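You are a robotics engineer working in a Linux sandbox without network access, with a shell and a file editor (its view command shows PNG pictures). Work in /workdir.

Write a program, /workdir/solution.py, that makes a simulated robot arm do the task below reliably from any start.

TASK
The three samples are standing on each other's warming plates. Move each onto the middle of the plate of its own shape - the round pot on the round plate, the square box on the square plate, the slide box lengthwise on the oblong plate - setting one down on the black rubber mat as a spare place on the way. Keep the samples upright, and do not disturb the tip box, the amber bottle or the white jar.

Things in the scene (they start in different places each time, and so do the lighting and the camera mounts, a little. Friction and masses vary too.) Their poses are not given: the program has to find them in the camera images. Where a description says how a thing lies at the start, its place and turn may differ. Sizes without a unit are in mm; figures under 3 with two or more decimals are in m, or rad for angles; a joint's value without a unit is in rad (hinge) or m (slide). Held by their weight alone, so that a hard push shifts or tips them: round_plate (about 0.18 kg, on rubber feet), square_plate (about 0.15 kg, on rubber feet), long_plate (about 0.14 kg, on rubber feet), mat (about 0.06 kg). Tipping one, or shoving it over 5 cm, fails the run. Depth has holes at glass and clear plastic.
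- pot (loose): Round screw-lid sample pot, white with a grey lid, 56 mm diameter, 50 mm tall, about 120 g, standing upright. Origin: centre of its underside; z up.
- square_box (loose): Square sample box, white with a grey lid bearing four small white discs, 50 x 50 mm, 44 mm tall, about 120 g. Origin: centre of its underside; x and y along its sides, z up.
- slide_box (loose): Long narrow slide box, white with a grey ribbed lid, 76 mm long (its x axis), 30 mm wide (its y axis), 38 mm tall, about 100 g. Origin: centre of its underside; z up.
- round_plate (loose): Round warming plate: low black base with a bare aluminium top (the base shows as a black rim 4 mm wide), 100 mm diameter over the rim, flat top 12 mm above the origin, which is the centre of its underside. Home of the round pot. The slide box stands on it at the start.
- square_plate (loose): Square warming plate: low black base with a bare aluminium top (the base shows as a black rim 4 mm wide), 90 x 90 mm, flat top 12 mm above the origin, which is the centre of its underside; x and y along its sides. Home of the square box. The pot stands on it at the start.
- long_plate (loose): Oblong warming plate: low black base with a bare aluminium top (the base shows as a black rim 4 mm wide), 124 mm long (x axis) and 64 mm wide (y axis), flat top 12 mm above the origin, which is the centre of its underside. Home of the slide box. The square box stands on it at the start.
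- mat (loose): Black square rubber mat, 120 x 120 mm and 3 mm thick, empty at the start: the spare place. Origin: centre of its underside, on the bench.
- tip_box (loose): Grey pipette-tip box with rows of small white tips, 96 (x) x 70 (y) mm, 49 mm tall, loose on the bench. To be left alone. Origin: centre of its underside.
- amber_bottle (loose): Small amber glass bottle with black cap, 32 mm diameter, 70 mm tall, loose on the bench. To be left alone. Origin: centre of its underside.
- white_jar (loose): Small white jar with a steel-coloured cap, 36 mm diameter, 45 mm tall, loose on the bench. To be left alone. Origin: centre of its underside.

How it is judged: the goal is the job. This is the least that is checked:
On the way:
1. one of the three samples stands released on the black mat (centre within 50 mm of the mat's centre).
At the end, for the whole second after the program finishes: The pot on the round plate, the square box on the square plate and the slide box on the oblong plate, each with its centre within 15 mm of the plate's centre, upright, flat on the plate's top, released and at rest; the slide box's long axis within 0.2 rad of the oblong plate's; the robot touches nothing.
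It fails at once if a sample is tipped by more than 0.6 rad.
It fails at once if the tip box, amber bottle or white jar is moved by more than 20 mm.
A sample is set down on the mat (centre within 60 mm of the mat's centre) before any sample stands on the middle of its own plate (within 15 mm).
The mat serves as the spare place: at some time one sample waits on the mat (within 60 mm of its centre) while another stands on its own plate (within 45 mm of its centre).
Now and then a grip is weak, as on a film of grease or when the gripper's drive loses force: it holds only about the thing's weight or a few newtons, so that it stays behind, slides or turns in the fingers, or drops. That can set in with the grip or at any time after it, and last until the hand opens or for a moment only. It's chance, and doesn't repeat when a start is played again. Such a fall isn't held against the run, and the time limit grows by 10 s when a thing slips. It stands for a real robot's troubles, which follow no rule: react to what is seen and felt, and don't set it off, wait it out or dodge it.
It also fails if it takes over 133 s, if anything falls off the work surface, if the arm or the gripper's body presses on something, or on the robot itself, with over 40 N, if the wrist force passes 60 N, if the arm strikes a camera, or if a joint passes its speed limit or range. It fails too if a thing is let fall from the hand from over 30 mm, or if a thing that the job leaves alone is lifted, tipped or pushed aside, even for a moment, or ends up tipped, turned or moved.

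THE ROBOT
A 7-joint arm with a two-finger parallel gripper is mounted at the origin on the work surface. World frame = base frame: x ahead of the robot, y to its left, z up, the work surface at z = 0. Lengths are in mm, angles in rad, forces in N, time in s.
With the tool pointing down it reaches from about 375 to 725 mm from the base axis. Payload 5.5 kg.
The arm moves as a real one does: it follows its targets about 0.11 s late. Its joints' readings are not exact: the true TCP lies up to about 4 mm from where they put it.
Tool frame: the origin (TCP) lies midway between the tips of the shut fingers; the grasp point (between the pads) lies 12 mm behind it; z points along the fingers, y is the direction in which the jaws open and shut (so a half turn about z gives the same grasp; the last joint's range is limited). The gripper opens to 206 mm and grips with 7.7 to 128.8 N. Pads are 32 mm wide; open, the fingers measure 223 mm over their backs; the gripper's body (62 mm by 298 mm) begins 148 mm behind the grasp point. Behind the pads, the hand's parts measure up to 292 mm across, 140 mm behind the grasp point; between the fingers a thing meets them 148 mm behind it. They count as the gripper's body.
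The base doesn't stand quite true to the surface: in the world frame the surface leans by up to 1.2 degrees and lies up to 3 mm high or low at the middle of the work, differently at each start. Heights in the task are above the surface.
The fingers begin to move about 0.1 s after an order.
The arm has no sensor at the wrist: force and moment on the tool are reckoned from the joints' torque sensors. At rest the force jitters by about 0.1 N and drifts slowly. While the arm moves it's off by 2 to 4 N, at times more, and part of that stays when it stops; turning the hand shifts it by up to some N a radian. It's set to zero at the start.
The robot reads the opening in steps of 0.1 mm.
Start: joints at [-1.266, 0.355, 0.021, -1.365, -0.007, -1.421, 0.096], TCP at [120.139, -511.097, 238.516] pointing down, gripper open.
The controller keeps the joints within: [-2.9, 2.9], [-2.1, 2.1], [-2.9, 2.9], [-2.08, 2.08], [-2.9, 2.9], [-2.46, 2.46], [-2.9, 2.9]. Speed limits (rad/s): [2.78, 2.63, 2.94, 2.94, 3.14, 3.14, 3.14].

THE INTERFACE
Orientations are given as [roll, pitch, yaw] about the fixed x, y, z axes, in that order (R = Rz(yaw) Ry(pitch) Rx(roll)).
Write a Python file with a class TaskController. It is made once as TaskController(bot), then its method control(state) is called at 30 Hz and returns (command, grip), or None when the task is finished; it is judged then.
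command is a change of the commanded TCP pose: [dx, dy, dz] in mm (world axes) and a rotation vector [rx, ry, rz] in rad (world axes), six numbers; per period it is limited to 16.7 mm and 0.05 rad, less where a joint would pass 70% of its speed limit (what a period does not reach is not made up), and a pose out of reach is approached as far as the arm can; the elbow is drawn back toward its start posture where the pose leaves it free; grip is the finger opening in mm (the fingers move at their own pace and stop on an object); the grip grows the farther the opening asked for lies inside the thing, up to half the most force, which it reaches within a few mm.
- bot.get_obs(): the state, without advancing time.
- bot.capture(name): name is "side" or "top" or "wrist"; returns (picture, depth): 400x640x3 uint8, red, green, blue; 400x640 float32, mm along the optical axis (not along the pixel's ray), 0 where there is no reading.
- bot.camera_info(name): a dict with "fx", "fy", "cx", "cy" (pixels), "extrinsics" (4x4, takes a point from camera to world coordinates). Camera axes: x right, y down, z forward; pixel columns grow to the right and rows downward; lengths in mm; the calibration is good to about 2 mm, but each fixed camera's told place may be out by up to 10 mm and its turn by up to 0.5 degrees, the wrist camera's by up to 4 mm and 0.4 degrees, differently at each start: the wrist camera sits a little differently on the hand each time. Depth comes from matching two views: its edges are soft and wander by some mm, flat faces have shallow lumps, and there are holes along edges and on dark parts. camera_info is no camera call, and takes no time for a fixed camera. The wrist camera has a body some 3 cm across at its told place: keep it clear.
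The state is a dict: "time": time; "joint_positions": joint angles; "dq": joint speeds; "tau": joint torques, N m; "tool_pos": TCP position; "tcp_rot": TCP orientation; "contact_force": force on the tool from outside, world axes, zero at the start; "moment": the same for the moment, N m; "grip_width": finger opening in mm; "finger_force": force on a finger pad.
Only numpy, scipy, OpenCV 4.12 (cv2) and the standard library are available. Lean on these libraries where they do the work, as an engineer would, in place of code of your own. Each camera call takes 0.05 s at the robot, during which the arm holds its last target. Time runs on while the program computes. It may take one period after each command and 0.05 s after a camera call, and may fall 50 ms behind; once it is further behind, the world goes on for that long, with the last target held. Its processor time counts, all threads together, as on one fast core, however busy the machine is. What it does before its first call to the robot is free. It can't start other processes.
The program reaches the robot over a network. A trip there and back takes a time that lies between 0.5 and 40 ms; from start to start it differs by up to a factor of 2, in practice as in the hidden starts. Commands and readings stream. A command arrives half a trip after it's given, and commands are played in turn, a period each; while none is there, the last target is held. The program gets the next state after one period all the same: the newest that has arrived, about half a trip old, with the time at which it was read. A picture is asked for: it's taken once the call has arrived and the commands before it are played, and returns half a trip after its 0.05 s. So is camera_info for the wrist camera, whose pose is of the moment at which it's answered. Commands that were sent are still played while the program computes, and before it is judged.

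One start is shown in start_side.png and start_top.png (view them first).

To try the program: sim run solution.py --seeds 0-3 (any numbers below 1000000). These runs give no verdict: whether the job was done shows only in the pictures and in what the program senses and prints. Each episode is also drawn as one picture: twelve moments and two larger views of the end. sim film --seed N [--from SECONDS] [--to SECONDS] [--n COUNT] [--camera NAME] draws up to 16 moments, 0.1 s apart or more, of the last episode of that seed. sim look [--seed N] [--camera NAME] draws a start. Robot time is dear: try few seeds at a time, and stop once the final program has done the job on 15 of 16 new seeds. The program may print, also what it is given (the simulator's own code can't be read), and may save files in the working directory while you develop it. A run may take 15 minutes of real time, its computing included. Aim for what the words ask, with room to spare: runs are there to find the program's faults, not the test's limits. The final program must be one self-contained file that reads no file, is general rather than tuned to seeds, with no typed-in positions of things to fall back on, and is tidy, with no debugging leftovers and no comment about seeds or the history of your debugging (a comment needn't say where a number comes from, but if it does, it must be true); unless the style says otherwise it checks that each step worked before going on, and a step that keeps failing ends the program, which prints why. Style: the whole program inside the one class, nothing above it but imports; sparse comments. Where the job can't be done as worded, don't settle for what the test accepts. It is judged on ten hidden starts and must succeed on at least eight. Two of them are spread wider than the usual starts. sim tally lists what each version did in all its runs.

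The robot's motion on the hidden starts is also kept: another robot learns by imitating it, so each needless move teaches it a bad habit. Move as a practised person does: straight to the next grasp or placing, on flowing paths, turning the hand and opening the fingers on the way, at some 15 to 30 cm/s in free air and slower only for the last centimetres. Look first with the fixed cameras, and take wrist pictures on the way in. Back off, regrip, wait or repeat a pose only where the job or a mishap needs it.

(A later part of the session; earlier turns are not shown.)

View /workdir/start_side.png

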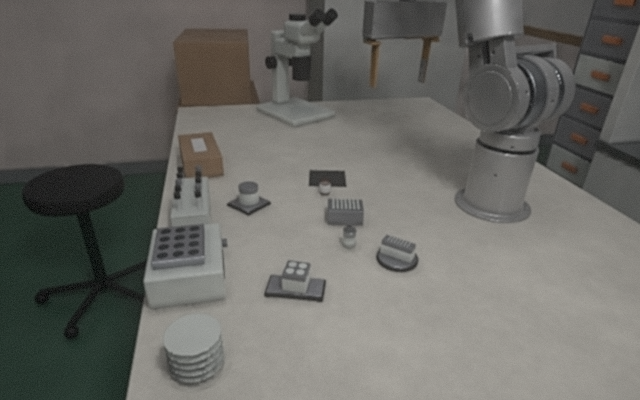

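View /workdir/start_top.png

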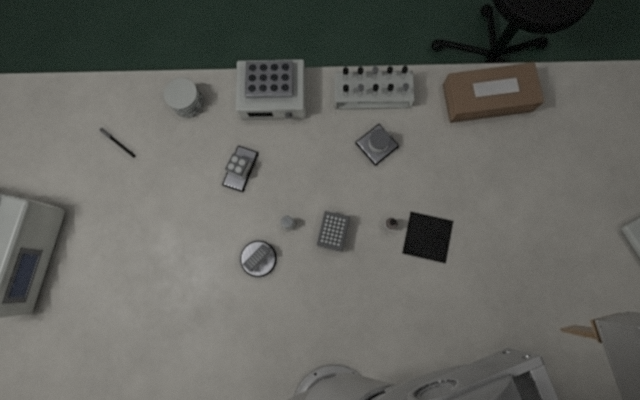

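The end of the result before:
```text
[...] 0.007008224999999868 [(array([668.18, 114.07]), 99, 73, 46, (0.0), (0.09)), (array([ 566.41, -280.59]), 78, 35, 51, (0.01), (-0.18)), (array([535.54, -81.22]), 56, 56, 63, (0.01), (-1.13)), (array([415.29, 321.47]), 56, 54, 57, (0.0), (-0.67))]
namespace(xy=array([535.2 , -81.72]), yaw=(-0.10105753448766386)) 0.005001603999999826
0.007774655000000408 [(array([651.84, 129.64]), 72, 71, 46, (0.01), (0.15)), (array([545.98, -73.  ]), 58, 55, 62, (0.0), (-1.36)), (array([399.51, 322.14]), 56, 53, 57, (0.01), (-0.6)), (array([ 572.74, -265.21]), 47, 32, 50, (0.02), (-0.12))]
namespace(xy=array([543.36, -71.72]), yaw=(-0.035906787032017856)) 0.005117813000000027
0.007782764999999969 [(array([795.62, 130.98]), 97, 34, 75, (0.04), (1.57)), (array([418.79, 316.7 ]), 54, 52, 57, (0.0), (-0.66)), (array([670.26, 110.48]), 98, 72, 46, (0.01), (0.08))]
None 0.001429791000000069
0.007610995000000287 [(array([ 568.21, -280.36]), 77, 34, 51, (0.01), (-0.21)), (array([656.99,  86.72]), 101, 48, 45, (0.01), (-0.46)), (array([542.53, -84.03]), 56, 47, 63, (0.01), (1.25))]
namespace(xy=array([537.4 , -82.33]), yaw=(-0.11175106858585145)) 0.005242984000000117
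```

```bash
cd /workdir; cat > dbg_tail.py <<'E'

import pickle, time as _t
_B=TaskController
class TaskController(_B):
    def __init__(s,bot):
        super().__init__(bot); s.log=[]; s.pics=[]; s.ev=[]
    def say(s,*a): s.ev.append('%.2f '%s.state['time']+' '.join(str(np.round(x,2)) if not isinstance(x,str) else x for x in a))
    def control(s,st):
        r=super().control(st)
        s.log.append(np.r_[st['time'],s.command,s.pose_of(st),st['contact_force'],st['finger_force'],st['grip_width'],s.opening,st['joint_positions']])
        if r is None:
            key='%d_%d'%tuple(s.things['mat'].xy) if s.things else 'none'
            print('key',key); print('\n'.join(e for e in s.ev if ' END' in e))
            pickle.dump((np.array(s.log),s.pics,s.ev),open('/workdir/data/r_%s.pkl'%key,'wb'))
        return r
    def look(s):
        v=super().look(); s.pics.append((s.state['time'],v.picture,v.height)); return v
    def locate(s,v,n,w):
        old=s.things[n].xy; r=super().locate(v,n,w); l=s.things[n]
        s.say('locate',n,str(r),l.xy,'d',l.xy-old,'dims',np.array([l.length,l.width,l.radius,l.height,l.tilt,l.yaw,l.bench]))
        if not r: s.say('  lids',str([np.round([*l.xy,l.length,l.width,l.radius,l.height,l.tilt],1).tolist() for l in v.lids]))
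        return r
    def fit_plate(s,v,n,xy,y):
        r=super().fit_plate(v,n,xy,y); s.say('plate',n,*((r.xy,'d',r.xy-xy,r.yaw) if r else ('None',))); return r
    def in_hand(s,v,n):
        r=super().in_hand(v,n); s.say('inhand',r[0],r[1]); return r
    def lower(s,h):
        z=s.goal[2]-4
        yield from super().lower(h); s.say('touch dz',s.goal[2]-z)
    def put(s,n,p,g):
        s.say('put',n,p,g.yaw,g.place_yaw(g.yaw),g.width,g.opening)
        yield from super().put(n,p,g)
        a,b=s.things[n],s.things[p]
        s.say('END',n,p,a.xy-b.xy,'yaw',s.wrap(a.yaw-b.yaw,np.pi/2),'h',a.height-s.SIZE[n][2]-s.SIZE[p][2],'tilt',a.tilt)
E
cat > go.sh <<'E'
cat solution.py dbg_tail.py > dbg.py; sim run dbg.py --seeds $1
E
cat > show.py <<'E'
import pickle,sys,numpy as np,cv2
np.set_printoptions(precision=1,suppress=True,linewidth=200)
L,pics,ev=pickle.load(open('data/r_%s.pkl'%sys.argv[1],'rb'))
print('\n'.join(ev))
if len(sys.argv)>2:
    for r in L:
        if float(sys.argv[2])<r[0]<float(sys.argv[3]): print('%.2f'%r[0],r[1:4],'%.2f'%r[4],r[6:9]-r[1:4],'F',r[11:14],r[14:17])
T=[]
for t,im,h in pics:
    c=cv2.applyColorMap(np.clip((np.nan_to_num(h)+5)*2,0,255).astype('u1'),cv2.COLORMAP_TURBO)
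    x=np.hstack([im[...,::-1],c]).copy();cv2.putText(x,'%.1f'%t,(5,190),0,.6,(0,255,255));T.append(x)
while len(T)%3:T.append(T[0]*0)
cv2.imwrite('a.png',np.vstack([np.hstack(T[i:i+3]) for i in range(0,len(T),3)]))
E
sh go.sh 0
```

```text
seed 0: ran (28.95 s, 0.06 s of it while the program computed)
  peaks (forces smoothed over 0.04 s; joint_speed as a share of its limit): {'wrist_N': 43.39, 'joint_speed': 0.3}
  printed:
    Done: each sample stands on its own plate.
    key 402_-365
    5.93 END slide_box mat [-1.48  0.34] yaw 0.2 h 0.21 tilt 0.0
    11.05 END pot round_plate [ 0.45 -1.34] yaw -0.24 h 0.5 tilt 0.0
    18.97 END square_box square_plate [0.77 1.69] yaw -0.01 h 0.59 tilt 0.0
    26.58 END slide_box long_plate [-2.18  1.86] yaw 0.01 h 0.62 tilt 0.0
seed 0 drawn, picture: /workdir/pics/film_10_0.png
1 run
```

```bash
cd /workdir; python3 show.py 402_-365 1.8 7.5
```

View /workdir/a.png

View /workdir/pics/film_10_0.png

```text
0.00 plate square_plate [546.82 -84.38] d [-1.39 -2.82] -0.11
0.00 plate long_plate [425.39 320.01] d [-5.15  2.22] 2.41
0.00 plate round_plate [ 575.45 -281.03] d [-0.77 -0.32] 0.0
2.67 locate slide_box True [ 570.89 -280.4 ] d [-5.32  0.31] dims [ 7.783e+01  3.124e+01  4.114e+01  5.066e+01  1.000e-02 -2.300e-01
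 -1.070e+00]
2.67 plate round_plate [ 570.05 -278.07] d [-0.07  2.64] 0.0
3.97 put slide_box mat -0.23 -0.23 29.85 58
4.90 inhand [2.98 0.   9.  ] 0
5.73 touch dz 0.54
5.93 locate slide_box True [ 400.58 -364.75] d [-1.48  0.34] dims [77.78 31.06 40.99 41.21  0.   -0.23 -1.43]
5.93 END slide_box mat [-1.48  0.34] yaw 0.2 h 0.21 tilt 0.0
7.62 locate pot True [540.48 -82.47] d [-2.41 -1.22] dims [56.72 54.82 29.43 62.55  0.   -0.23  1.23]
7.62 plate square_plate [539.94 -82.84] d [-1.56  1.23] -0.12
8.88 put pot round_plate -0.23 0.03 55.64 84
9.95 inhand [ 2.18 -0.    8.35] 0
10.85 touch dz 1.05
11.05 plate round_plate [ 569.89 -279.5 ] d [-0.16 -1.43] 0.0
11.05 locate pot True [ 570.35 -280.84] d [ 0.29 -2.77] dims [56.35 56.04 29.37 62.5   0.    1.33 -0.9 ]
11.05 END pot round_plate [ 0.45 -1.34] yaw -0.24 h 0.5 tilt 0.0
14.32 locate square_box True [419.64 317.9 ] d [-5.58 -0.21] dims [52.27 50.55 34.65 56.63  0.    0.91  5.81]
14.32 plate long_plate [415.04 318.33] d [-5.02 -2.  ] 2.44
15.57 put square_box square_plate 0.91 -0.12 49.86 78
17.71 inhand [2.66 0.   8.87] 0
18.77 touch dz 1.09
18.97 plate square_plate [539.74 -83.82] d [-0.2  -0.98] -0.11
18.97 locate square_box True [540.52 -82.14] d [0.57 0.71] dims [53.13 52.16 34.74 56.59  0.   -0.12  1.46]
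18.97 END square_box square_plate [0.77 1.69] yaw -0.01 h 0.59 tilt 0.0
20.67 locate slide_box True [ 400.37 -363.66] d [-0.21  1.09] dims [78.15 30.8  41.3  41.19  0.   -0.22 -2.2 ]
21.96 put slide_box long_plate -0.22 -0.7 29.85 58
25.49 inhand [ 0.79  0.   13.1 ] 0
26.38 touch dz 0.72
26.58 plate long_plate [416.74 316.61] d [ 1.7  -1.72] 2.45
26.58 locate slide_box True [414.57 318.47] d [-0.48  0.15] dims [78.51 31.89 41.17 50.62  0.   -0.68  6.08]
26.58 END slide_box long_plate [-2.18  1.86] yaw 0.01 h 0.62 tilt 0.0
1.81 [ 428.8 -355.   156.2] -0.55 [-38.1 -14.6  11.6] F [-4.6 -1.1 -0.7] [ 0. 58. 58.]
1.84 [ 437.5 -350.7  153.9] -0.53 [-38.1 -14.6  11.6] F [-5.3 -0.7 -0.6] [ 0. 58. 58.]
1.88 [ 446.1 -346.3  151.6] -0.51 [-38.1 -14.8  11.8] F [-4.8 -0.3 -1.1] [ 0. 58. 58.]
1.91 [ 454.7 -342.   149.4] -0.49 [-38.  -14.9  11.9] F [-4.7 -1.1 -0.8] [ 0. 58. 58.]
1.94 [ 463.4 -337.6  147.1] -0.46 [-37.9 -15.   12. ] F [-4.5 -0.5 -0.4] [ 0. 58. 58.]
1.98 [ 471.9 -333.3  144.8] -0.44 [-37.7 -15.1  12.1] F [-4.5 -0.2 -0.2] [ 0. 58. 58.]
2.01 [ 480.4 -329.   142.6] -0.42 [-37.5 -15.   12.2] F [-5.8 -0.7 -0.8] [ 0. 58. 58.]
2.04 [ 488.6 -324.9  140.4] -0.40 [-37.2 -14.9  12.1] F [-5.2 -0.4 -1.2] [ 0. 58. 58.]
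2.08 [ 496.7 -320.8  138.2] -0.38 [-36.7 -14.6  12. ] F [-6.5 -1.4 -0.9] [ 0. 58. 58.]
2.11 [ 504.5 -316.8  136.2] -0.36 [-35.8 -14.3  11.8] F [-5.9 -0.8 -1.5] [ 0. 58. 58.]
2.14 [ 512.1 -313.1  134.2] -0.34 [-34.6 -13.9  11.6] F [-5.8 -0.5 -1.8] [ 0. 58. 58.]
2.17 [ 519.2 -309.4  132.3] -0.32 [-33.  -13.4  11.3] F [-5.8 -0.6 -1.1] [ 0. 58. 58.]
2.21 [ 526.  -306.   130.5] -0.30 [-31.1 -12.9  10.9] F [-7.  -0.3 -0.5] [ 0. 58. 58.]
2.24 [ 532.4 -302.8  128.8] -0.29 [-28.9 -12.3  10.5] F [-6.3 -1.1 -0.4] [ 0. 58. 58.]
2.27 [ 538.4 -299.8  127.2] -0.27 [-26.4 -11.6  10.1] F [-7.4 -1.1 -0.1] [ 0. 58. 58.]
2.31 [ 543.9 -297.   125.7] -0.26 [-23.9 -10.8   9.6] F [-4.9 -0.9  0. ] [ 0. 58. 58.]
2.34 [ 549.  -294.4  124.4] -0.25 [-21.8  -9.8   9.1] F [-4.8 -1.4 -1.6] [ 0. 58. 58.]
2.38 [ 553.6 -292.1  123.1] -0.23 [-19.7  -8.7   8.6] F [-6.1 -1.9 -1.5] [ 0. 58. 58.]
2.41 [ 557.7 -290.   122.1] -0.22 [-17.7  -7.5   8. ] F [-5.7 -1.4 -1.4] [ 0. 58. 58.]
2.44 [ 561.3 -288.2  121.1] -0.21 [-15.9  -6.4   7.4] F [-5.4 -1.  -0.8] [ 0. 58. 58.]
2.48 [ 564.5 -286.6  120.3] -0.21 [-14.1  -5.5   6.8] F [-5.5 -1.3 -0.8] [ 0. 58. 58.]
2.51 [ 567.2 -285.2  119.5] -0.20 [-12.4  -4.7   6.1] F [-5.5 -2.1 -1.3] [ 0. 58. 58.]
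2.54 [ 569.5 -284.1  118.9] -0.19 [-10.6  -4.1   5.4] F [-5.8 -1.7 -0.5] [ 0. 58. 58.]
2.58 [ 571.4 -283.1  118.4] -0.19 [-8.9 -3.6  4.7] F [-5.  -2.  -0.1] [ 0. 58. 58.]
2.61 [ 572.9 -282.4  118. ] -0.18 [-7.3 -3.1  4. ] F [-4.7 -1.9 -0.5] [ 0. 58. 58.]
2.64 [ 574.1 -281.8  117.7] -0.18 [-5.8 -2.7  3.3] F [-4.8 -2.4 -0.4] [ 0. 58. 58.]
2.67 [ 574.9 -281.4  117.4] -0.18 [-4.3 -2.1  2.7] F [-5.2 -1.9 -0.5] [ 0. 58. 58.]
2.77 [ 575.  -281.   116.9] -0.18 [0.2 0.5 1.5] F [-5.2 -1.8 -1.2] [ 0. 58. 58.]
2.80 [ 574.6 -280.8  115.9] -0.19 [1.5 1.  2.2] F [-5.6 -2.5 -0.9] [ 0. 58. 58.]
2.83 [ 573.9 -280.6  114.1] -0.20 [2.7 1.2 3.8] F [-5.8 -2.1 -0.5] [ 0. 58. 58.]
2.87 [ 573.1 -280.5  111.5] -0.21 [3.5 1.1 6.2] F [-5.4 -2.2 -0.1] [ 0. 58. 58.]
2.90 [ 572.2 -280.5  108. ] -0.22 [3.7 0.4 9.6] F [-5.1 -1.3 -0.9] [ 0. 58. 58.]
2.93 [ 571.4 -280.4  103.6] -0.23 [ 3.4 -0.7 13.8] F [-5.1 -1.4  0.3] [ 0. 58. 58.]
2.97 [ 571.  -280.4   98.6] -0.23 [ 3.1 -1.9 18.2] F [-5.4 -1.2  1.8] [ 0. 58. 58.]
3.00 [ 570.9 -280.4   93.2] -0.23 [ 3.3 -2.9 22.2] F [-4.9 -1.5  2. ] [ 0. 58. 58.]
3.03 [ 570.9 -280.4   87.7] -0.23 [ 3.6 -3.6 25.1] F [-3.8 -1.5  2.3] [ 0. 58. 58.]
3.07 [ 570.9 -280.4   82.1] -0.23 [ 3.2 -4.1 26.8] F [-2.7 -1.6  2. ] [ 0. 58. 58.]
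3.10 [ 570.9 -280.4   76.6] -0.23 [ 2.2 -4.3 27.5] F [-3.8 -1.7  1.7] [ 0. 58. 58.]
3.13 [ 570.9 -280.4   71. ] -0.23 [ 0.8 -4.2 27.5] F [-4.8 -2.8  0.7] [ 0. 58. 58.]
3.17 [ 570.9 -280.4   65.5] -0.23 [-0.4 -3.9 27. ] F [-5.  -2.4  0.1] [ 0. 58. 58.]
3.20 [ 570.9 -280.4   59.9] -0.23 [-1.3 -3.4 26.4] F [-5.9 -2.3  0.4] [ 0. 58. 58.]
3.23 [ 570.9 -280.4   54.4] -0.23 [-1.7 -2.8 25.8] F [-5.3 -2.1  0.7] [ 0. 58. 58.]
3.27 [ 570.9 -280.4   48.9] -0.23 [-1.9 -2.4 25.3] F [-5.5 -1.6  1.3] [ 0. 58. 58.]
3.30 [ 570.9 -280.4   43.3] -0.23 [-1.8 -2.1 25. ] F [-5.9 -1.4  0.2] [ 0. 58. 58.]
3.33 [ 570.9 -280.4   38. ] -0.23 [-1.7 -2.  24.7] F [-5.7 -1.3  0.5] [ 0. 58. 58.]
3.37 [ 570.9 -280.4   33.1] -0.23 [-1.6 -2.  24. ] F [-6.2 -2.6  0.5] [ 0. 58. 58.]
3.40 [ 570.9 -280.4   28.9] -0.23 [-1.4 -2.1 22.6] F [-6.4 -1.7  0.9] [ 0. 58. 58.]
3.43 [ 570.9 -280.4   25.6] -0.23 [-1.4 -2.1 20.5] F [-6.3 -1.8 -0. ] [ 0. 58. 58.]
3.47 [ 570.9 -280.4   23.2] -0.23 [-1.5 -2.2 17.6] F [-6.7 -0.8  0.9] [ 0. 58. 58.]
3.50 [ 570.9 -280.4   21.7] -0.23 [-1.7 -2.1 14.1] F [-6.6 -0.8  0.2] [ 0. 58. 58.]
3.53 [ 570.9 -280.4   20.9] -0.23 [-2.  -1.9 10.3] F [-6.4 -0.6 -0.7] [ 0. 58. 58.]
3.57 [ 570.9 -280.4   20.6] -0.23 [-2.3 -1.5  6.6] F [-6.5 -1.4 -1. ] [ 0. 58. 58.]
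3.60 [ 570.9 -280.4   20.6] -0.23 [-2.5 -1.1  3.4] F [-6.4 -1.4 -1.9] [ 0. 58. 58.]
3.63 [ 570.9 -280.4   20.6] -0.23 [-2.6 -0.8  1.2] F [-6.2 -2.  -2.1] [ 0.  58.  28.5]
3.67 [ 570.9 -280.4   20.6] -0.23 [-2.6 -0.5 -0. ] F [-6.3 -1.7 -1.6] [ 0.  58.  28.5]
3.70 [ 570.9 -280.4   20.6] -0.23 [-2.4 -0.3 -0.6] F [-6.  -1.7 -1.2] [ 0.  58.  28.5]
3.73 [ 570.9 -280.4   20.6] -0.23 [-2.3 -0.1 -0.8] F [-5.8 -1.8 -0.9] [ 0.  58.  28.5]
3.77 [ 570.9 -280.4   20.6] -0.23 [-2.3  0.1 -0.8] F [-6.  -2.  -0.5] [ 0.  56.2 28.5]
3.80 [ 570.9 -280.4   20.6] -0.23 [-2.4  0.3 -0.7] F [-6.1 -2.1 -0.4] [ 0.  50.9 28.5]
3.83 [ 570.9 -280.4   20.6] -0.23 [-2.5  0.4 -0.7] F [-6.2 -2.2 -0.7] [ 0.  44.1 28.5]
3.87 [ 570.9 -280.4   20.6] -0.23 [-2.4  0.4 -0.5] F [-6.3 -2.  -0.8] [ 0.  36.8 28.5]
3.90 [ 570.9 -280.4   20.6] -0.23 [-2.1  0.3 -0.2] F [-6.2 -2.  -0.8] [ 0.  32.6 28.5]
3.93 [ 570.9 -280.4   20.6] -0.23 [-1.7  0.1  0.1] F [-6.6 -1.8 -1.2] [ 0.2 30.5 28.5]
3.97 [ 570.9 -280.4   20.7] -0.23 [-1.3 -0.1  0.4] F [-6.7 -1.6 -2.4] [45.7 29.9 28.5]
4.00 [ 570.9 -280.4   21.4] -0.23 [-0.8 -0.3  0.1] F [-6.9 -1.2 -2. ] [55.9 29.9 28.5]
4.03 [ 570.9 -280.4   23.1] -0.23 [-0.4 -0.5 -1.4] F [-6.7 -1.1 -2.1] [56.5 29.9 28.5]
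4.07 [ 570.9 -280.4   25.8] -0.23 [-0.1 -0.6 -3.9] F [-6.9 -0.9 -2.3] [56.5 29.9 28.5]
4.10 [ 570.9 -280.4   29.1] -0.23 [ 0.2 -0.7 -7. ] F [-7.1 -0.9 -2.9] [56.5 29.9 28.5]
4.13 [ 570.8 -280.4   32.5] -0.23 [  0.8  -0.7 -10. ] F [-6.9 -1.3 -2.4] [56.5 29.9 28.5]
4.17 [ 570.4 -280.6   35.9] -0.23 [  1.9  -0.5 -12.9] F [-5.5 -1.1 -3.2] [56.5 29.9 28.5]
4.20 [ 569.3 -281.2   39.3] -0.23 [  2.8   0.3 -15.5] F [-5.6 -1.  -4.2] [56.5 29.9 28.5]
4.23 [ 567.2 -282.3   42.7] -0.23 [  4.    1.8 -17.4] F [-5.2 -1.4 -4.4] [56.5 29.9 28.5]
4.27 [ 563.9 -283.9   46.1] -0.23 [  6.4   3.9 -18.5] F [-5.  -1.3 -4.8] [56.5 29.9 28.5]
4.30 [ 559.3 -286.2   49. ] -0.23 [ 10.3   6.2 -18.4] F [-4.7 -1.3 -5.3] [56.6 29.9 28.5]
4.33 [ 553.5 -289.1   51. ] -0.23 [ 15.9   9.  -16.7] F [-5.1 -1.1 -4.9] [56.5 29.9 28.5]
4.37 [ 546.5 -292.6   52. ] -0.23 [ 22.4  12.1 -13.5] F [-4.8 -1.  -5.2] [56.5 29.9 28.5]
4.40 [ 538.7 -296.6   52.3] -0.23 [29.5 15.2 -9.2] F [-4.1 -0.  -3.9] [56.5 29.9 28.5]
4.43 [ 530.3 -300.8   52.3] -0.23 [36.4 17.5 -4.7] F [-0.5  0.9 -2.7] [56.5 29.9 28.5]
4.47 [ 521.6 -305.1   52.3] -0.23 [41.1 19.3 -0.9] F [ 0.8  0.1 -0.4] [56.5 29.9 28.5]
4.50 [ 513.  -309.4   52.3] -0.23 [43.  20.5  1.9] F [-1.8 -0.3  0.5] [47.2 29.9 28.5]
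4.53 [ 504.4 -313.8   52.3] -0.23 [43.7 21.   3.5] F [-2.5 -0.4  0.8] [35.5 29.9 28.5]
4.57 [ 495.7 -318.1   52.3] -0.23 [43.5 21.   4.1] F [-2.6 -0.7 -0.5] [33.2 29.9 28.5]
4.60 [ 487.1 -322.4   52.3] -0.23 [42.3 20.8  4. ] F [-3.7 -1.  -0.8] [32.6 29.9 28.5]
4.63 [ 478.4 -326.8   52.3] -0.23 [40.7 20.6  3.6] F [-5.3 -1.1 -1.6] [32.5 29.9 28.5]
4.67 [ 469.8 -331.1   52.3] -0.23 [39.  20.5  3.1] F [-5.7 -1.  -2.8] [32.5 29.9 28.5]
4.70 [ 461.1 -335.4   52.3] -0.23 [37.6 20.5  2.6] F [-5.5 -0.9 -1.4] [32.5 29.9 28.5]
4.73 [ 452.5 -339.8   52.3] -0.23 [36.7 20.4  2.3] F [-5.3 -1.1 -1.9] [32.5 29.9 28.5]
4.77 [ 443.9 -344.1   52.3] -0.23 [36.3 20.3  2.1] F [-5.3 -1.6 -2.5] [32.5 29.9 28.5]
4.80 [ 435.4 -348.4   52.3] -0.23 [36.2 20.1  2.1] F [-5.5 -1.  -2.5] [32.5 29.9 28.5]
4.83 [ 427.5 -352.3   52.3] -0.23 [35.7 19.6  2.1] F [-4.5 -1.1 -2.2] [32.5 29.9 28.5]
4.87 [ 420.4 -355.9   52.3] -0.23 [34.4 18.7  2.2] F [-5.  -1.9 -2.2] [32.5 29.9 28.5]
4.90 [ 414.4 -358.9   52.2] -0.23 [32.1 17.3  2.4] F [-4.8 -1.1 -2.1] [32.5 29.9 28.5]
5.00 [ 409.4 -361.2   51.9] -0.23 [13.7  8.1  2.9] F [-9.7 -3.5 -2.4] [32.5 29.9 28.5]
5.03 [ 405.5 -362.9   51. ] -0.23 [12.7  7.4  3.8] F [-8.3 -2.2 -1.5] [32.5 29.9 28.5]
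5.07 [ 402.7 -363.9   49.4] -0.23 [12.6  6.5  5.3] F [-6.2 -1.6 -1.4] [32.5 29.9 28.5]
5.10 [ 401.  -364.4   47.2] -0.23 [12.6  5.1  7.2] F [-5.3 -1.2 -1.1] [32.5 29.9 28.5]
5.13 [ 400.  -364.5   44.5] -0.23 [12.   3.5  9.5] F [-4.5 -1.5 -0.8] [32.5 29.9 28.5]
5.17 [ 399.4 -364.5   41.6] -0.23 [10.6  1.7 11.6] F [-5.1 -2.5  0.2] [32.5 29.9 28.5]
5.20 [ 399.2 -364.4   38.6] -0.23 [ 8.5  0.3 13.2] F [-5.6 -2.8 -0.8] [32.5 29.9 28.5]
5.23 [ 399.2 -364.4   35.6] -0.23 [ 6.2 -0.8 14.6] F [-5.6 -2.7 -0. ] [32.5 29.9 28.5]
5.27 [ 399.2 -364.4   32.6] -0.23 [ 4.3 -1.6 15.8] F [-6.  -3.   0.6] [32.5 29.9 28.5]
5.30 [ 399.2 -364.4   29.6] -0.23 [ 2.9 -1.9 16.6] F [-5.3 -1.5  0. ] [32.5 29.9 28.5]
5.33 [ 399.2 -364.4   26.6] -0.23 [ 1.8 -2.1 16.9] F [-6.4 -1.6 -0.7] [32.5 29.9 28.5]
5.37 [ 399.2 -364.4   23.6] -0.23 [ 0.9 -2.2 16.7] F [-6.  -1.1  0.2] [32.5 29.9 28.5]
5.40 [ 399.2 -364.4   20.7] -0.23 [ 0.2 -2.2 16.1] F [-5.8 -1.4 -0.6] [32.5 29.9 28.5]
5.43 [ 399.2 -364.4   18.2] -0.23 [-0.2 -2.3 15. ] F [-5.8 -2.6 -0.5] [32.5 29.9 28.5]
5.47 [ 399.2 -364.4   16.3] -0.23 [-0.4 -2.3 13.3] F [-6.  -2.  -0.4] [32.5 29.9 28.5]
5.50 [ 399.2 -364.4   14.3] -0.23 [-0.4 -2.2 11.6] F [-5.5 -2.3 -1.3] [32.5 29.9 28.5]
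5.53 [ 399.2 -364.4   13. ] -0.23 [-0.5 -2.   9.6] F [-5.1 -2.7 -1.6] [32.5 29.9 28.5]
5.57 [ 399.2 -364.4   12. ] -0.23 [-0.6 -1.6  7.4] F [-5.4 -2.3 -1.7] [32.5 29.9 28.5]
5.60 [ 399.2 -364.4   11.3] -0.23 [-0.7 -1.2  5.4] F [-5.8 -1.7 -1.7] [32.5 29.9 28.5]
5.63 [ 399.2 -364.4   10.6] -0.23 [-0.9 -0.8  3.9] F [-6.  -1.6 -2.2] [32.5 29.9 28.5]
5.67 [ 399.2 -364.4    9.8] -0.23 [-1.  -0.4  2.9] F [-5.3 -1.9 -1.8] [32.5 29.9 28.5]
5.70 [ 399.2 -364.4    9.1] -0.23 [-1.  -0.2  2.4] F [-5.8 -2.2 -2.1] [32.5 29.9 28.5]
5.73 [ 399.2 -364.4   10.8] -0.23 [-0.9 -0.1  0. ] F [-6.2 -3.2  2.8] [32.5 29.9 51.9]
5.77 [ 399.2 -364.4   10.8] -0.23 [-0.6 -0.2 -0.5] F [-6.1 -0.6  2.6] [32.5 29.9 51.9]
5.80 [ 399.2 -364.4   10.8] -0.23 [-0.4 -0.3 -0.7] F [-5.8 -1.5  2.3] [32.5 29.9 51.9]
5.83 [ 399.2 -364.4   10.8] -0.23 [-0.3 -0.2 -0.7] F [-5.2 -2.4 -0. ] [32.5 29.9 51.9]
5.87 [ 399.2 -364.4   10.8] -0.23 [-0.4 -0.1 -0.6] F [-5.6 -1.8  0.4] [ 0.  31.7 51.9]
5.90 [ 399.2 -364.4   10.8] -0.23 [-0.5  0.  -0.6] F [-5.5 -1.8  0.2] [ 0.  36.9 51.9]
5.93 [ 399.2 -364.4   10.8] -0.23 [-0.5  0.1 -0.7] F [-5.2 -2.  -0. ] [ 0.  43.5 51.9]
6.03 [ 399.2 -364.4   11.4] -0.23 [-0.8  0.3 -1.1] F [-5.3 -1.9 -0.1] [ 0.  50.6 51.9]
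6.06 [ 399.2 -364.4   12.7] -0.23 [-0.8  0.3 -2.4] F [-5.3 -2.  -0.1] [ 0.  51.3 51.9]
6.09 [ 399.2 -364.4   15.1] -0.23 [-0.9  0.4 -4.8] F [-5.3 -2.  -0.4] [ 0.  51.6 51.9]
6.12 [ 399.2 -364.4   18.7] -0.23 [-0.9  0.4 -8.4] F [-5.6 -1.7 -0.7] [ 0.  51.7 51.9]
6.16 [ 399.2 -364.4   23.5] -0.23 [ -0.7   0.3 -13. ] F [-5.2 -1.9 -1. ] [ 0.  51.8 51.9]
6.19 [ 399.2 -364.3   29.2] -0.23 [ -0.8   0.3 -18.3] F [-4.5 -2.6 -2.3] [ 0.  51.8 51.9]
6.22 [ 399.4 -364.    35.6] -0.23 [ -1.6   0.5 -23.5] F [-4.6 -2.9 -3.8] [ 0.  51.8 51.9]
6.26 [ 399.7 -363.3   42.3] -0.23 [ -2.9   0.6 -27.8] F [-5.2 -2.1 -4.9] [ 0.  51.9 51.9]
6.29 [ 400.3 -362.2   49. ] -0.23 [ -4.2   0.  -30.6] F [-5.6 -1.2 -4.6] [ 0.  51.9 51.9]
6.33 [ 401.2 -360.5   55.6] -0.23 [ -5.2  -1.5 -32.1] F [-6.2 -0.8 -3.8] [ 0.  51.9 51.9]
6.36 [ 402.3 -358.1   62.3] -0.23 [ -5.9  -3.9 -32.6] F [-5.6 -1.7 -2.9] [ 0.  51.9 84. ]
6.39 [ 403.9 -355.1   69. ] -0.23 [ -6.6  -7.  -32.3] F [-5.5 -2.6 -2.4] [ 0.  51.9 84. ]
6.42 [ 405.8 -351.3   75.6] -0.23 [ -7.4 -10.6 -31.6] F [-6.7 -2.6 -1.4] [ 0.  51.9 84. ]
6.46 [ 408.1 -346.7   82.3] -0.23 [ -8.3 -14.4 -30.9] F [-6.4 -2.8 -1.1] [ 0.  51.9 84. ]
6.49 [ 410.8 -341.4   89. ] -0.23 [ -9.5 -18.3 -30.2] F [-6.5 -3.3 -0.7] [ 0.  53.7 84. ]
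6.53 [ 413.9 -335.4   95.5] -0.23 [-10.8 -22.1 -29.6] F [-6.3 -4.1 -1.2] [ 0. 59. 84.]
6.56 [ 417.3 -328.7  101.6] -0.23 [-12.4 -25.6 -28.7] F [-7.1 -3.8 -1.4] [ 0.  65.8 84. ]
6.59 [ 421.  -321.4  106.8] -0.23 [-14.  -28.9 -27.1] F [-6.5 -3.4 -0.9] [ 0.  73.5 84. ]
6.62 [ 425.  -313.6  110.9] -0.23 [-15.6 -31.9 -24.5] F [-7.  -3.4 -0.7] [ 0.  78.9 84. ]
6.66 [ 429.1 -305.4  113.8] -0.23 [-17.1 -34.6 -20.9] F [-6.2 -2.5 -0.6] [ 0.  81.4 84. ]
6.69 [ 433.4 -296.9  115.5] -0.23 [-18.2 -37.  -16.5] F [-6.1 -2.4 -0.6] [ 0.  82.7 84. ]
6.72 [ 437.8 -288.3  116.3] -0.23 [-19.  -39.1 -11.7] F [-6.2 -2.6 -0.1] [ 0.  83.4 84. ]
6.76 [ 442.2 -279.7  116.5] -0.23 [-19.3 -40.7  -7. ] F [-7.7 -2.8  0.5] [ 0.  83.7 84. ]
6.79 [ 446.5 -271.1  116.5] -0.23 [-19.3 -41.9  -3.2] F [-7.9 -3.1  0.8] [ 0.  83.9 84. ]
6.83 [ 450.9 -262.5  116.5] -0.23 [-18.6 -42.8  -0.3] F [-7.  -2.9  0.7] [ 0.  83.9 84. ]
6.86 [ 455.3 -253.9  116.5] -0.23 [-17.5 -43.4   1.8] F [-6.5 -2.5  0.8] [ 0. 84. 84.]
6.89 [ 459.7 -245.2  116.5] -0.23 [-16.4 -43.6   2.9] F [-5.6 -2.7  1.7] [ 0. 84. 84.]
6.92 [ 464.  -236.6  116.5] -0.23 [-15.8 -43.1   3.3] F [-5.6 -2.4  1.2] [ 0. 84. 84.]
6.96 [ 468.4 -228.   116.5] -0.23 [-15.8 -42.3   3.1] F [-6.4 -3.3  0.4] [ 0. 84. 84.]
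6.99 [ 472.8 -219.4  116.5] -0.23 [-16.1 -41.4   2.6] F [-6.2 -2.5 -0.9] [ 0. 84. 84.]
7.03 [ 477.2 -210.8  116.5] -0.23 [-16.5 -40.5   2. ] F [-6.  -3.5 -1.8] [ 0. 84. 84.]
7.06 [ 481.5 -202.1  116.5] -0.23 [-16.9 -39.7   1.5] F [-6.9 -2.3 -0.6] [ 0. 84. 84.]
7.09 [ 485.9 -193.5  116.5] -0.23 [-17.2 -39.1   1. ] F [-6.9 -1.6 -0.4] [ 0. 84. 84.]
7.12 [ 490.3 -184.9  116.5] -0.23 [-17.2 -38.6   0.8] F [-6.7 -1.2  0.3] [ 0. 84. 84.]
7.16 [ 494.7 -176.3  116.5] -0.23 [-17.2 -38.3   0.8] F [-5.6 -2.2  0.5] [ 0. 84. 84.]
7.19 [ 499.  -167.7  116.5] -0.23 [-17.5 -38.2   0.7] F [-5.1 -1.7 -0.6] [ 0. 84. 84.]
7.22 [ 503.4 -159.   116.5] -0.23 [-17.9 -38.1   0.7] F [-5.1 -2.3 -1.4] [ 0. 84. 84.]
7.26 [ 507.8 -150.4  116.5] -0.23 [-18.5 -38.    0.8] F [-5.5 -2.2 -2.1] [ 0. 84. 84.]
7.29 [ 512.1 -141.9  116.5] -0.23 [-18.9 -37.8   1.2] F [-6.3 -3.3 -1.2] [ 0. 84. 84.]
7.33 [ 516.3 -133.7  116.5] -0.23 [-18.9 -37.4   1.7] F [-6.2 -3.4 -1.2] [ 0. 84. 84.]
7.36 [ 520.3 -125.8  116.5] -0.23 [-18.4 -36.7   2.2] F [-6.5 -2.7 -0.5] [ 0. 84. 84.]
7.39 [ 524.  -118.4  116.5] -0.23 [-17.6 -35.6   2.5] F [-5.8 -2.5 -0.3] [ 0. 84. 84.]
7.42 [ 527.5 -111.6  116.5] -0.23 [-16.5 -34.    2.8] F [-6.  -2.5 -1.2] [ 0. 84. 84.]
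7.46 [ 530.6 -105.4  116.5] -0.23 [-15.1 -31.8   3. ] F [-5.2 -2.7 -1.1] [ 0. 84. 84.]
7.49 [533.4 -99.9 116.5] -0.23 [-13.6 -29.2   3.1] F [-5.  -1.4  0. ] [ 0. 84. 84.]
```

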